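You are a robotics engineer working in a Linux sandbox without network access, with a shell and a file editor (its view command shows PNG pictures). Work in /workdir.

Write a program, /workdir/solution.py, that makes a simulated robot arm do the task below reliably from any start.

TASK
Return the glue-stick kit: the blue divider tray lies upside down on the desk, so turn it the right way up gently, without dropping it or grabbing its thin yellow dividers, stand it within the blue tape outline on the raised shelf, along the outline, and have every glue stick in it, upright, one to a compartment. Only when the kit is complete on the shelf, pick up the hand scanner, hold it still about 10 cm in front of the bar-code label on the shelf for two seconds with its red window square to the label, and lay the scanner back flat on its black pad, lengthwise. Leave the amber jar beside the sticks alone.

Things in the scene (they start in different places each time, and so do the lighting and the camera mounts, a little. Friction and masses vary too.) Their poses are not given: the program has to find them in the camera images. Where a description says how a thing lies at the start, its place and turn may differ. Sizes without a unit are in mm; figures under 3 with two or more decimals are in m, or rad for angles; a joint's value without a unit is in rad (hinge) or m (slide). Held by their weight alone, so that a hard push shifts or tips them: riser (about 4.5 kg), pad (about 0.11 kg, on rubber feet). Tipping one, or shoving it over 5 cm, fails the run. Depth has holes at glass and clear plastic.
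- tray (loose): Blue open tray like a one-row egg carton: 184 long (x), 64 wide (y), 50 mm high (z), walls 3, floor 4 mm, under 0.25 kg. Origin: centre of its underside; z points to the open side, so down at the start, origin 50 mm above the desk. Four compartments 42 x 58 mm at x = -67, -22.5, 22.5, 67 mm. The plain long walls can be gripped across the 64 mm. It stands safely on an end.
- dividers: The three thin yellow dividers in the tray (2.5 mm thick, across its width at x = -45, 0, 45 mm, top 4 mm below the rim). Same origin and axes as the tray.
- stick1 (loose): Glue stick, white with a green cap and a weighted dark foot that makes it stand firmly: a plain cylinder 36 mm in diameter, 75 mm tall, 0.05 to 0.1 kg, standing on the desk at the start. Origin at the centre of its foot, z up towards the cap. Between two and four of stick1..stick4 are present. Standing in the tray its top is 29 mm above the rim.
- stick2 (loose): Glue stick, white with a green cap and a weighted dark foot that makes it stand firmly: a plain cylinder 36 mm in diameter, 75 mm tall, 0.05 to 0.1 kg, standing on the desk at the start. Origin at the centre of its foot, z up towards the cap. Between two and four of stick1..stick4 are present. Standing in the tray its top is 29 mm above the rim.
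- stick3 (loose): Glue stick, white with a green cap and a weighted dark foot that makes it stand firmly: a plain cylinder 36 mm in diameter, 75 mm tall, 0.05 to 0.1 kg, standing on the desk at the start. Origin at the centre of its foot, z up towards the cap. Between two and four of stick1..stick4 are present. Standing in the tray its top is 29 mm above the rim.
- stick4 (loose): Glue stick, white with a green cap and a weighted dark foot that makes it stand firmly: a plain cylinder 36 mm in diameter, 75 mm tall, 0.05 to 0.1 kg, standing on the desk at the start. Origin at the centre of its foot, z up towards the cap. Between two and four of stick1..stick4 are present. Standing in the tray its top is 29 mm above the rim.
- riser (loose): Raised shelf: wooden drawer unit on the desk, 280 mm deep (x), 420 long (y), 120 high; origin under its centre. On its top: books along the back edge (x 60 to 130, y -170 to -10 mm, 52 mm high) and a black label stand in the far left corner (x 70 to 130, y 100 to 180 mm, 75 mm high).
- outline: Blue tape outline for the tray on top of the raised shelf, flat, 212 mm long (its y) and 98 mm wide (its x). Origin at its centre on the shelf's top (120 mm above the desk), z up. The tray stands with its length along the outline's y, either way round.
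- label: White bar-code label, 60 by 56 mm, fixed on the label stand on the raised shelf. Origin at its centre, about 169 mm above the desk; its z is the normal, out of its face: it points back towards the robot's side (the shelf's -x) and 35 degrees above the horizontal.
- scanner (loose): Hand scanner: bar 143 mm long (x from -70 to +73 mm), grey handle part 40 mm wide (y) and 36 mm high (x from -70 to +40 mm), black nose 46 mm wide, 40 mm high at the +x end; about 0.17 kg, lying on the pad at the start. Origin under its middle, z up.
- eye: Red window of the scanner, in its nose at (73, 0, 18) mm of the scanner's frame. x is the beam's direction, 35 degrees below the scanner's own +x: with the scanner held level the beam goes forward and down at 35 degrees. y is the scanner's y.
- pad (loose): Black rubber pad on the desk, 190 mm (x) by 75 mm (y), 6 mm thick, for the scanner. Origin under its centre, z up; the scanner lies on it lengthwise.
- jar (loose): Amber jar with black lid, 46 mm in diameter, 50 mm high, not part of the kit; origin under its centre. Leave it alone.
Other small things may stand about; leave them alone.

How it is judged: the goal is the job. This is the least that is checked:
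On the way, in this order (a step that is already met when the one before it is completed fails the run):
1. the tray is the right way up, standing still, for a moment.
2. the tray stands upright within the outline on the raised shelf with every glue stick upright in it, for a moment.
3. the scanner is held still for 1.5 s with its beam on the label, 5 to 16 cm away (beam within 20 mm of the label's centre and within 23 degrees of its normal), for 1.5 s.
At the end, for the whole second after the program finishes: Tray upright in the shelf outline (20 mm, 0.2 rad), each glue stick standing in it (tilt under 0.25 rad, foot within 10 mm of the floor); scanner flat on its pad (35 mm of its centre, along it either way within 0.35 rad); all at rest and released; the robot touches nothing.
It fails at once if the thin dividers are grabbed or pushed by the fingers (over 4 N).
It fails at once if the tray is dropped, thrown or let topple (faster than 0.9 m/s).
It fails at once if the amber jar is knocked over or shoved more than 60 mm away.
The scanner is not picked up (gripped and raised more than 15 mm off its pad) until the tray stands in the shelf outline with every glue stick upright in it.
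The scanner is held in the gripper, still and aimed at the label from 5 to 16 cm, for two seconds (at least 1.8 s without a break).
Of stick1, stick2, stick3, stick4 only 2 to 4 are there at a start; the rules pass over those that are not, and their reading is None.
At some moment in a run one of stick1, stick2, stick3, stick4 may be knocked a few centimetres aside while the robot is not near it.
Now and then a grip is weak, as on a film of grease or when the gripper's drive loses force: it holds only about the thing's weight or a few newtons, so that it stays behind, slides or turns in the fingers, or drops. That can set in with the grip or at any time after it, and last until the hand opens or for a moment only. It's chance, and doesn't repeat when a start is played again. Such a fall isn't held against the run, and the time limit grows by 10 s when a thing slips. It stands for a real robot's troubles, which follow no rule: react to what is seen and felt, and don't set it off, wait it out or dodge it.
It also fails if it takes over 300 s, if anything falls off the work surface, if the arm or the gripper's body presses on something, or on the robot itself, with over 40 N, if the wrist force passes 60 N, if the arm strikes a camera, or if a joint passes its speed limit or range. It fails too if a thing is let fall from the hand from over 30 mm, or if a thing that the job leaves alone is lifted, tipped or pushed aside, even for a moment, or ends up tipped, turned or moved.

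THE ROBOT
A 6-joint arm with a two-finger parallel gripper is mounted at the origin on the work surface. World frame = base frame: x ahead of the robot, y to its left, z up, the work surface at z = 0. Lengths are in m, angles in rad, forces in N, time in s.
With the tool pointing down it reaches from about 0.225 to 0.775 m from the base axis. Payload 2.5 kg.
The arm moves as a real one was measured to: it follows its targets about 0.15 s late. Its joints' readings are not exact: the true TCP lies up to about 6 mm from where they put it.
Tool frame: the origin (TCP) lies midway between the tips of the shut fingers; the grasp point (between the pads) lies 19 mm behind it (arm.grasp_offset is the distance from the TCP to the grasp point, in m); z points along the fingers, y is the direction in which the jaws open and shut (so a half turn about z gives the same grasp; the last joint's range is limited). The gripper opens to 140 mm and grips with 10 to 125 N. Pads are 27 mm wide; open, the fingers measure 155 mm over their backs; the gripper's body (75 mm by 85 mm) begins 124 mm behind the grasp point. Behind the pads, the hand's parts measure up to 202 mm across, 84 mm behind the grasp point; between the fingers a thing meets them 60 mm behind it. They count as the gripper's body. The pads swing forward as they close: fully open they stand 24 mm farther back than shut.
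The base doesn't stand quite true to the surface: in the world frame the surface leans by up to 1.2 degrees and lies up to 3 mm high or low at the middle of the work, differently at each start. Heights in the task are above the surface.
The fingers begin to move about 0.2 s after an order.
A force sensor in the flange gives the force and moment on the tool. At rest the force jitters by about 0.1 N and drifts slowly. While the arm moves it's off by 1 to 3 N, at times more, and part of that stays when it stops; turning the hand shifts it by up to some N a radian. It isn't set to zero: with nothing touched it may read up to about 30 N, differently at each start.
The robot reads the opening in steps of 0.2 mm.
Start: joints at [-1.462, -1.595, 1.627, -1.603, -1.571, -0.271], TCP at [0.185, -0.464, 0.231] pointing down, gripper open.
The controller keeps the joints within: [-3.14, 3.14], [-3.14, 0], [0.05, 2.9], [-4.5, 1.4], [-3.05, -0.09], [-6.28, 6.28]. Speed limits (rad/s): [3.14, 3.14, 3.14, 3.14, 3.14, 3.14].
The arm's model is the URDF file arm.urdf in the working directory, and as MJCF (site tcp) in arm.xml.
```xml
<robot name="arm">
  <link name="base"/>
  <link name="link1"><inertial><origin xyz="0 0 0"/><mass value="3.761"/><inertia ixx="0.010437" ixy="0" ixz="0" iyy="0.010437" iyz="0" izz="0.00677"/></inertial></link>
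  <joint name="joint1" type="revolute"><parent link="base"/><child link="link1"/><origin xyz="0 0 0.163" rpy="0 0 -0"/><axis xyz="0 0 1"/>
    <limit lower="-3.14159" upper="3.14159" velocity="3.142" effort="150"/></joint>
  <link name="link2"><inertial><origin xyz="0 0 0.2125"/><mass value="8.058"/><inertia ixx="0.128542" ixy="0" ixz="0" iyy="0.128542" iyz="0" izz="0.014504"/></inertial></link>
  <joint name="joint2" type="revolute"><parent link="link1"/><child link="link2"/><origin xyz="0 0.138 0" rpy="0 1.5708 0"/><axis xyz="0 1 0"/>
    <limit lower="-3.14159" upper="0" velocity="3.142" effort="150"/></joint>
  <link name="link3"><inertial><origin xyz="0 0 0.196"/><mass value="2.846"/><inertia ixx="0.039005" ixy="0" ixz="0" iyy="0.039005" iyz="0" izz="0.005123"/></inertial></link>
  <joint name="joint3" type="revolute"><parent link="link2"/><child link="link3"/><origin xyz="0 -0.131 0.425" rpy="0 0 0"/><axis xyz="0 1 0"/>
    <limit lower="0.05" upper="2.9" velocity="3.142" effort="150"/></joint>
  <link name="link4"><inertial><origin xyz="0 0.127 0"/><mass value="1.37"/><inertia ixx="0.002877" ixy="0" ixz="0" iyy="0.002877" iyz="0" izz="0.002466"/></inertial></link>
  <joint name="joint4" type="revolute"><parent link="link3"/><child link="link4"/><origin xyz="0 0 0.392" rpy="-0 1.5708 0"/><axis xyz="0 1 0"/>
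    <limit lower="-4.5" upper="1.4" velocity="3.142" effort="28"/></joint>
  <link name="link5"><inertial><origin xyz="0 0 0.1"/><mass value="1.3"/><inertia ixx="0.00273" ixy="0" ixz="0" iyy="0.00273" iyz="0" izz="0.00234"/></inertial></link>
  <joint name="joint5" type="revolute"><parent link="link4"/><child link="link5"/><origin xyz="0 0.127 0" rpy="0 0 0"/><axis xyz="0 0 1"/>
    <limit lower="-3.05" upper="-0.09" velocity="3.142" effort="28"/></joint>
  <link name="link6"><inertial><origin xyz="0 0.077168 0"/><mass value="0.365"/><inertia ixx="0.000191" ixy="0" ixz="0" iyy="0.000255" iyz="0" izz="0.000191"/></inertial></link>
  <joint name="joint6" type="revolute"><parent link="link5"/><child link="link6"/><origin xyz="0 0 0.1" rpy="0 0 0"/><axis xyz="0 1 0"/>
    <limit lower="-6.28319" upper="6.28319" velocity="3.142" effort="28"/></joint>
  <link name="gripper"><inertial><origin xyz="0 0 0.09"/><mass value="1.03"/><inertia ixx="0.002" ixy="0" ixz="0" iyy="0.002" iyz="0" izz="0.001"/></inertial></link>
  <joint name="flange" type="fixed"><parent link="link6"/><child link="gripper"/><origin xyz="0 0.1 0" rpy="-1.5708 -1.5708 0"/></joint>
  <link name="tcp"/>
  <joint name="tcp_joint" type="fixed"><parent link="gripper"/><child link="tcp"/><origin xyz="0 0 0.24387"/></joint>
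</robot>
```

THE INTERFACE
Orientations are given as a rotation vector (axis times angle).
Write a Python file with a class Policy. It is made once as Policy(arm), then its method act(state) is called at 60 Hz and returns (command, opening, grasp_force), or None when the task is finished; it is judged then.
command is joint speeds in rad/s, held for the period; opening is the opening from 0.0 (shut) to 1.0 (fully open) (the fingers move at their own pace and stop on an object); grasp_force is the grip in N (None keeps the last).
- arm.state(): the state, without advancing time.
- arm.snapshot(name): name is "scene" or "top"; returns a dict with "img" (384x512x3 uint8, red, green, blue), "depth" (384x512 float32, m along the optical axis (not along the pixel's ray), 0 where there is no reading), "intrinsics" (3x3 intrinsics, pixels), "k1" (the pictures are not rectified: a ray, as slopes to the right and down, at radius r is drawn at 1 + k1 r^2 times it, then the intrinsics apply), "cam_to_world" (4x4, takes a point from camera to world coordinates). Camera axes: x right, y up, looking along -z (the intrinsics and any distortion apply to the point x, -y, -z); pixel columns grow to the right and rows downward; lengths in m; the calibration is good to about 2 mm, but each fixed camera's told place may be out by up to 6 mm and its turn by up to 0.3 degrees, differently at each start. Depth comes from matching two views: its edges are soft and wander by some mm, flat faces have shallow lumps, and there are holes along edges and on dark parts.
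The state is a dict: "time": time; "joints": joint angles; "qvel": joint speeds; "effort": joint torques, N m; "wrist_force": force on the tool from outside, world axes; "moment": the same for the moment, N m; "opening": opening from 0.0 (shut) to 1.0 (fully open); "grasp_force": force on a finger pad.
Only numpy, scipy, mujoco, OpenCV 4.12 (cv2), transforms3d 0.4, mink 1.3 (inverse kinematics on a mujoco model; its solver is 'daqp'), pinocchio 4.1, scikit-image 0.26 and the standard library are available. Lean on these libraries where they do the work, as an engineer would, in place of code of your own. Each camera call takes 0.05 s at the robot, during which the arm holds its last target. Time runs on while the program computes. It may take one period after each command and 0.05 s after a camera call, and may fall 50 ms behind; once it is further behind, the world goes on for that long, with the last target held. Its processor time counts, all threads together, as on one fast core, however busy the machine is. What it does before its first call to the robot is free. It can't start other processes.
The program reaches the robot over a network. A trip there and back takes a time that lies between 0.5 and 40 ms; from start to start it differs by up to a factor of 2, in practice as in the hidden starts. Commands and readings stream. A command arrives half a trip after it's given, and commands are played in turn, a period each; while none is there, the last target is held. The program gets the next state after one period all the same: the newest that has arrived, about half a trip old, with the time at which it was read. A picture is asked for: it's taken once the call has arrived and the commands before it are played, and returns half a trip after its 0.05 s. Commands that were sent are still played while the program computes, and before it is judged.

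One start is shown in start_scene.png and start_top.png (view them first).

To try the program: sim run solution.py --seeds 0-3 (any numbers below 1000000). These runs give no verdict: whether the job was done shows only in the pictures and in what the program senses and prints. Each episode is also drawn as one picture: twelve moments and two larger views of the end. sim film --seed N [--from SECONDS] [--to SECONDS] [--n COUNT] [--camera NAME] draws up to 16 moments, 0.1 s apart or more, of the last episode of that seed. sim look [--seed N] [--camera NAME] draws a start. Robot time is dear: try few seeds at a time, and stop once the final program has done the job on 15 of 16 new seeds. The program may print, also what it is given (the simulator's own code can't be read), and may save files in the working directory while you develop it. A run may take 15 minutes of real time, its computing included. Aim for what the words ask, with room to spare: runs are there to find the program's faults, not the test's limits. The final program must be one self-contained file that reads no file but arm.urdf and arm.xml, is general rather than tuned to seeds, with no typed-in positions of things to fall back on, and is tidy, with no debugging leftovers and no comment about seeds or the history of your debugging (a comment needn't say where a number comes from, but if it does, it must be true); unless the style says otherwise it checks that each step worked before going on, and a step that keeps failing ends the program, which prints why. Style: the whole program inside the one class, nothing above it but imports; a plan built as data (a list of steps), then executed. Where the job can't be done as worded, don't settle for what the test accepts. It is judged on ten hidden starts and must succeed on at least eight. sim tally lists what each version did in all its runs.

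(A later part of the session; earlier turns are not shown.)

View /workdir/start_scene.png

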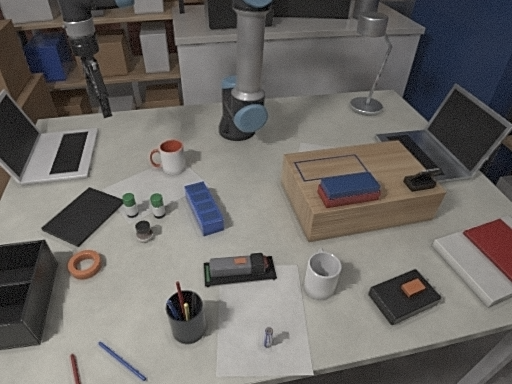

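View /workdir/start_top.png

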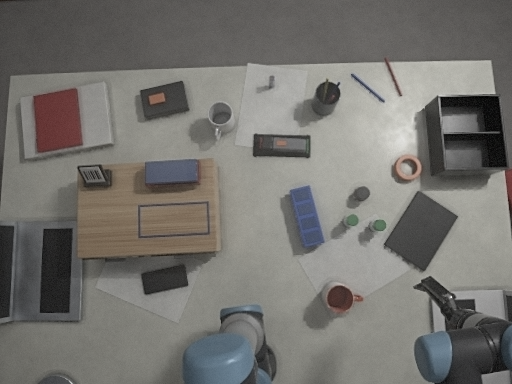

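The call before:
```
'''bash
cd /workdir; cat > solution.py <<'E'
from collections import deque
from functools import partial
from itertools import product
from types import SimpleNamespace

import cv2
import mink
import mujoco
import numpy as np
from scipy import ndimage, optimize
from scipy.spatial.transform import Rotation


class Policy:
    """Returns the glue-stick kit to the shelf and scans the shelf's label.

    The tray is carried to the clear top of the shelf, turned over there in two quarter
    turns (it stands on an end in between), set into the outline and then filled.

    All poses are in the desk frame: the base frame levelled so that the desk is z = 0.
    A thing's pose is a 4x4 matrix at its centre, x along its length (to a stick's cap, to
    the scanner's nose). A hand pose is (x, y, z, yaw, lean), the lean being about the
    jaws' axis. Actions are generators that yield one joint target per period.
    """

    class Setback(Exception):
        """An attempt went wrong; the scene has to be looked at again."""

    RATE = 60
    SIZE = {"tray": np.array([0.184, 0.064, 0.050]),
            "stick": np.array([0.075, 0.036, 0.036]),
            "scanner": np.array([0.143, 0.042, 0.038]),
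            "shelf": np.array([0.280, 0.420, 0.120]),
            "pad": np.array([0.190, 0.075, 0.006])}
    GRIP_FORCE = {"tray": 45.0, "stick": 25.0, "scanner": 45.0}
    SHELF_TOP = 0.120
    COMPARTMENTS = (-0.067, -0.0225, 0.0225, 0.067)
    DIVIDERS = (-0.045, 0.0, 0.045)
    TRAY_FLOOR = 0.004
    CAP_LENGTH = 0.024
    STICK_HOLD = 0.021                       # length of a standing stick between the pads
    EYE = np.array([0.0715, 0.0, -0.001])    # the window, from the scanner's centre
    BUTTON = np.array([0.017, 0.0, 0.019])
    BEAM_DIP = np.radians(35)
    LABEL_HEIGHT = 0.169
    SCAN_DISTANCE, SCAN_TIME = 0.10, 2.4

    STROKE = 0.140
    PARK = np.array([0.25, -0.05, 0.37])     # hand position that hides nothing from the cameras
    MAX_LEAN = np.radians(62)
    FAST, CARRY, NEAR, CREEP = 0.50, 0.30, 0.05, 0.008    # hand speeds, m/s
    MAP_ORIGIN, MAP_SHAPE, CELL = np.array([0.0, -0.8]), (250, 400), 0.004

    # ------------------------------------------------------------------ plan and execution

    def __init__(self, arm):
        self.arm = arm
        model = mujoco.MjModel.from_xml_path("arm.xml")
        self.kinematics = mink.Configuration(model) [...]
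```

View /workdir/dev/a.png

```text
[  0.0 s]   rest tray 5.03 4.44 [ 2.4 -1.7  2.9  5.2 -0.7  2.5]
[  0.0 s]   rest scanner 3.01 2.42 [-0.2 -0.7  0.9  0.5  9.9  1.2]
[  0.0 s]   scanner 0.97 [ 0.05 -0.1  -0.02 -0.07 -0.15 -0.2  -0.16 -0.24]
[  0.0 s]   rest scanner 3.01 2.42 [-0.2 -0.7  0.9  0.5  9.9  1.2]
[  0.0 s]   scanner 0.97 [ 0.05 -0.1  -0.02 -0.07 -0.15 -0.2  -0.16 -0.24]
t 1.21 0.03 3 outline [ 0.1249 -0.0509] 0.103 label [0.099 0.14 ] grasp (np.float64(0.024), np.float64(0.098), np.float64(-0.029999999999999995)) pad [0.0059 0.0008 0.9961 0.0881]
[  0.0 s]   rest scanner 3.01 2.42 [-0.2 -0.7  0.9  0.5  9.9  1.2]
[  0.0 s]   scanner 0.97 [ 0.05 -0.1  -0.02 -0.07 -0.15 -0.2  -0.16 -0.24]
[  0.0 s]   rest tray 13.78 11.43 [ -1.2   1.2  23.2  -6.5  20.2 -31.6]
[  0.0 s]   rest scanner 5.84 5.53 [ 0.2  0.1  1.6  0.1  0.4 -0.1]
[  0.0 s]   scanner 1.00 [ 0.16 -0.01  0.06 -0.01 -0.33 -0.29 -0.21 -0.29]
[  0.0 s]   rest scanner 5.84 5.53 [ 0.2  0.1  1.6  0.1  0.4 -0.1]
[  0.0 s]   scanner 1.00 [ 0.16 -0.01  0.06 -0.01 -0.33 -0.29 -0.21 -0.29]
t 0.82 0.02 4 outline [ 0.1168 -0.1161] -0.018 label [0.0932 0.1384] grasp (np.float64(0.024), np.float64(0.098), np.float64(0.03)) pad [-0.008   0.002   0.9954  0.0956]
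[  0.0 s]   rest scanner 5.84 5.53 [ 0.2  0.1  1.6  0.1  0.4 -0.1]
[  0.0 s]   scanner 1.00 [ 0.16 -0.01  0.06 -0.01 -0.33 -0.29 -0.21 -0.29]
[  0.0 s]   rest tray 8.54 8.42 [ 0.1  0.2  0.9 -0.   1.2  0.2]
[  0.0 s]   rest scanner 6.10 5.06 [-0.4  1.   1.1  0.2  8.   2. ]
[  0.0 s]   scanner 0.98 [ 0.02 -0.15 -0.07 -0.12 -0.27 -0.24 -0.17 -0.25]
[  0.0 s]   rest scanner 6.10 5.06 [-0.4  1.   1.1  0.2  8.   2. ]
[  0.0 s]   scanner 0.98 [ 0.02 -0.15 -0.07 -0.12 -0.27 -0.24 -0.17 -0.25]
t 0.78 0.02 3 outline [ 0.1232 -0.0784] 0.005 label [0.0969 0.1397] grasp (np.float64(0.024), np.float64(0.098), np.float64(2.525471439640269e-18)) pad [-0.0027 -0.0002  0.9998 -0.0202]
[  0.0 s]   rest scanner 6.10 5.06 [-0.4  1.   1.1  0.2  8.   2. ]
[  0.0 s]   scanner 0.98 [ 0.02 -0.15 -0.07 -0.12 -0.27 -0.24 -0.17 -0.25]
[  0.0 s]   rest tray 1.38 1.05 [ 0.1  0.1  2.2  0.3 -1.2  4.4]
[  0.0 s]   rest scanner 5.75 5.14 [ 0.7 -0.5  0.6  0.6 -8.1  3.1]
[  0.0 s]   scanner 1.00 [ 0.06 -0.07  0.01  0.02 -0.25 -0.18 -0.18 -0.26]
[  0.0 s]   rest scanner 5.75 5.14 [ 0.7 -0.5  0.6  0.6 -8.1  3.1]
[  0.0 s]   scanner 1.00 [ 0.06 -0.07  0.01  0.02 -0.25 -0.18 -0.18 -0.26]
t 0.74 0.02 3 outline [0.1199 0.0061] -0.001 label [0.0955 0.1387] grasp (np.float64(0.024), np.float64(0.098), np.float64(2.525471439640269e-18)) pad [ 0.0015  0.0067  0.9976 -0.0694]
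[  0.0 s]   rest scanner 5.75 5.14 [ 0.7 -0.5  0.6  0.6 -8.1  3.1]
[  0.0 s]   scanner 1.00 [ 0.06 -0.07  0.01  0.02 -0.25 -0.18 -0.18 -0.26]
[  0.0 s]   rest tray 6.77 6.16 [  2.4  -3.3   6.9   1.1  -9.7 -15.2]
[  0.0 s]   rest scanner 2.83 2.71 [-0.3 -0.3  0.1  0.   3.6  1.6]
[  0.0 s]   scanner 0.98 [ 0.04 -0.13 -0.07 -0.07 -0.23 -0.22 -0.16 -0.22]
[  0.0 s]   rest scanner 2.83 2.71 [-0.3 -0.3  0.1  0.   3.6  1.6]
[  0.0 s]   scanner 0.98 [ 0.04 -0.13 -0.07 -0.07 -0.23 -0.22 -0.16 -0.22]
t 0.72 0.02 3 outline [-0.069  -0.1884] 0.077 label [0.0985 0.1408] grasp (np.float64(0.016), np.float64(0.098), np.float64(0.0)) pad [-0.0069 -0.0074  0.9995  0.0326]
[  0.0 s]   rest scanner 2.83 2.71 [-0.3 -0.3  0.1  0.   3.6  1.6]
[  0.0 s]   scanner 0.98 [ 0.04 -0.13 -0.07 -0.07 -0.23 -0.22 -0.16 -0.22]
Traceback (most recent call last):
  File "/workdir/dev/off.py", line 23, in <module>
    p=Policy(Arm(d));t=time.process_time();p.survey();t1=time.process_time()
                                           ~~~~~~~~^^
  File "/workdir/solution.py", line 875, in survey
    outlines = [self.find_outline(view) for view in views.values()]
                ~~~~~~~~~~~~~~~~~^^^^^^
  File "/workdir/solution.py", line 921, in find_outline
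    points = self.at_height(view, self.largest_patch(tape, "outline"), self.SHELF_TOP)
                                  ~~~~~~~~~~~~~~~~~~^^^^^^^^^^^^^^^^^
  File "/workdir/solution.py", line 780, in largest_patch
    raise self.Setback(f"the {what} is not to be seen")
solution.Policy.Setback: the outline is not to be seen
```

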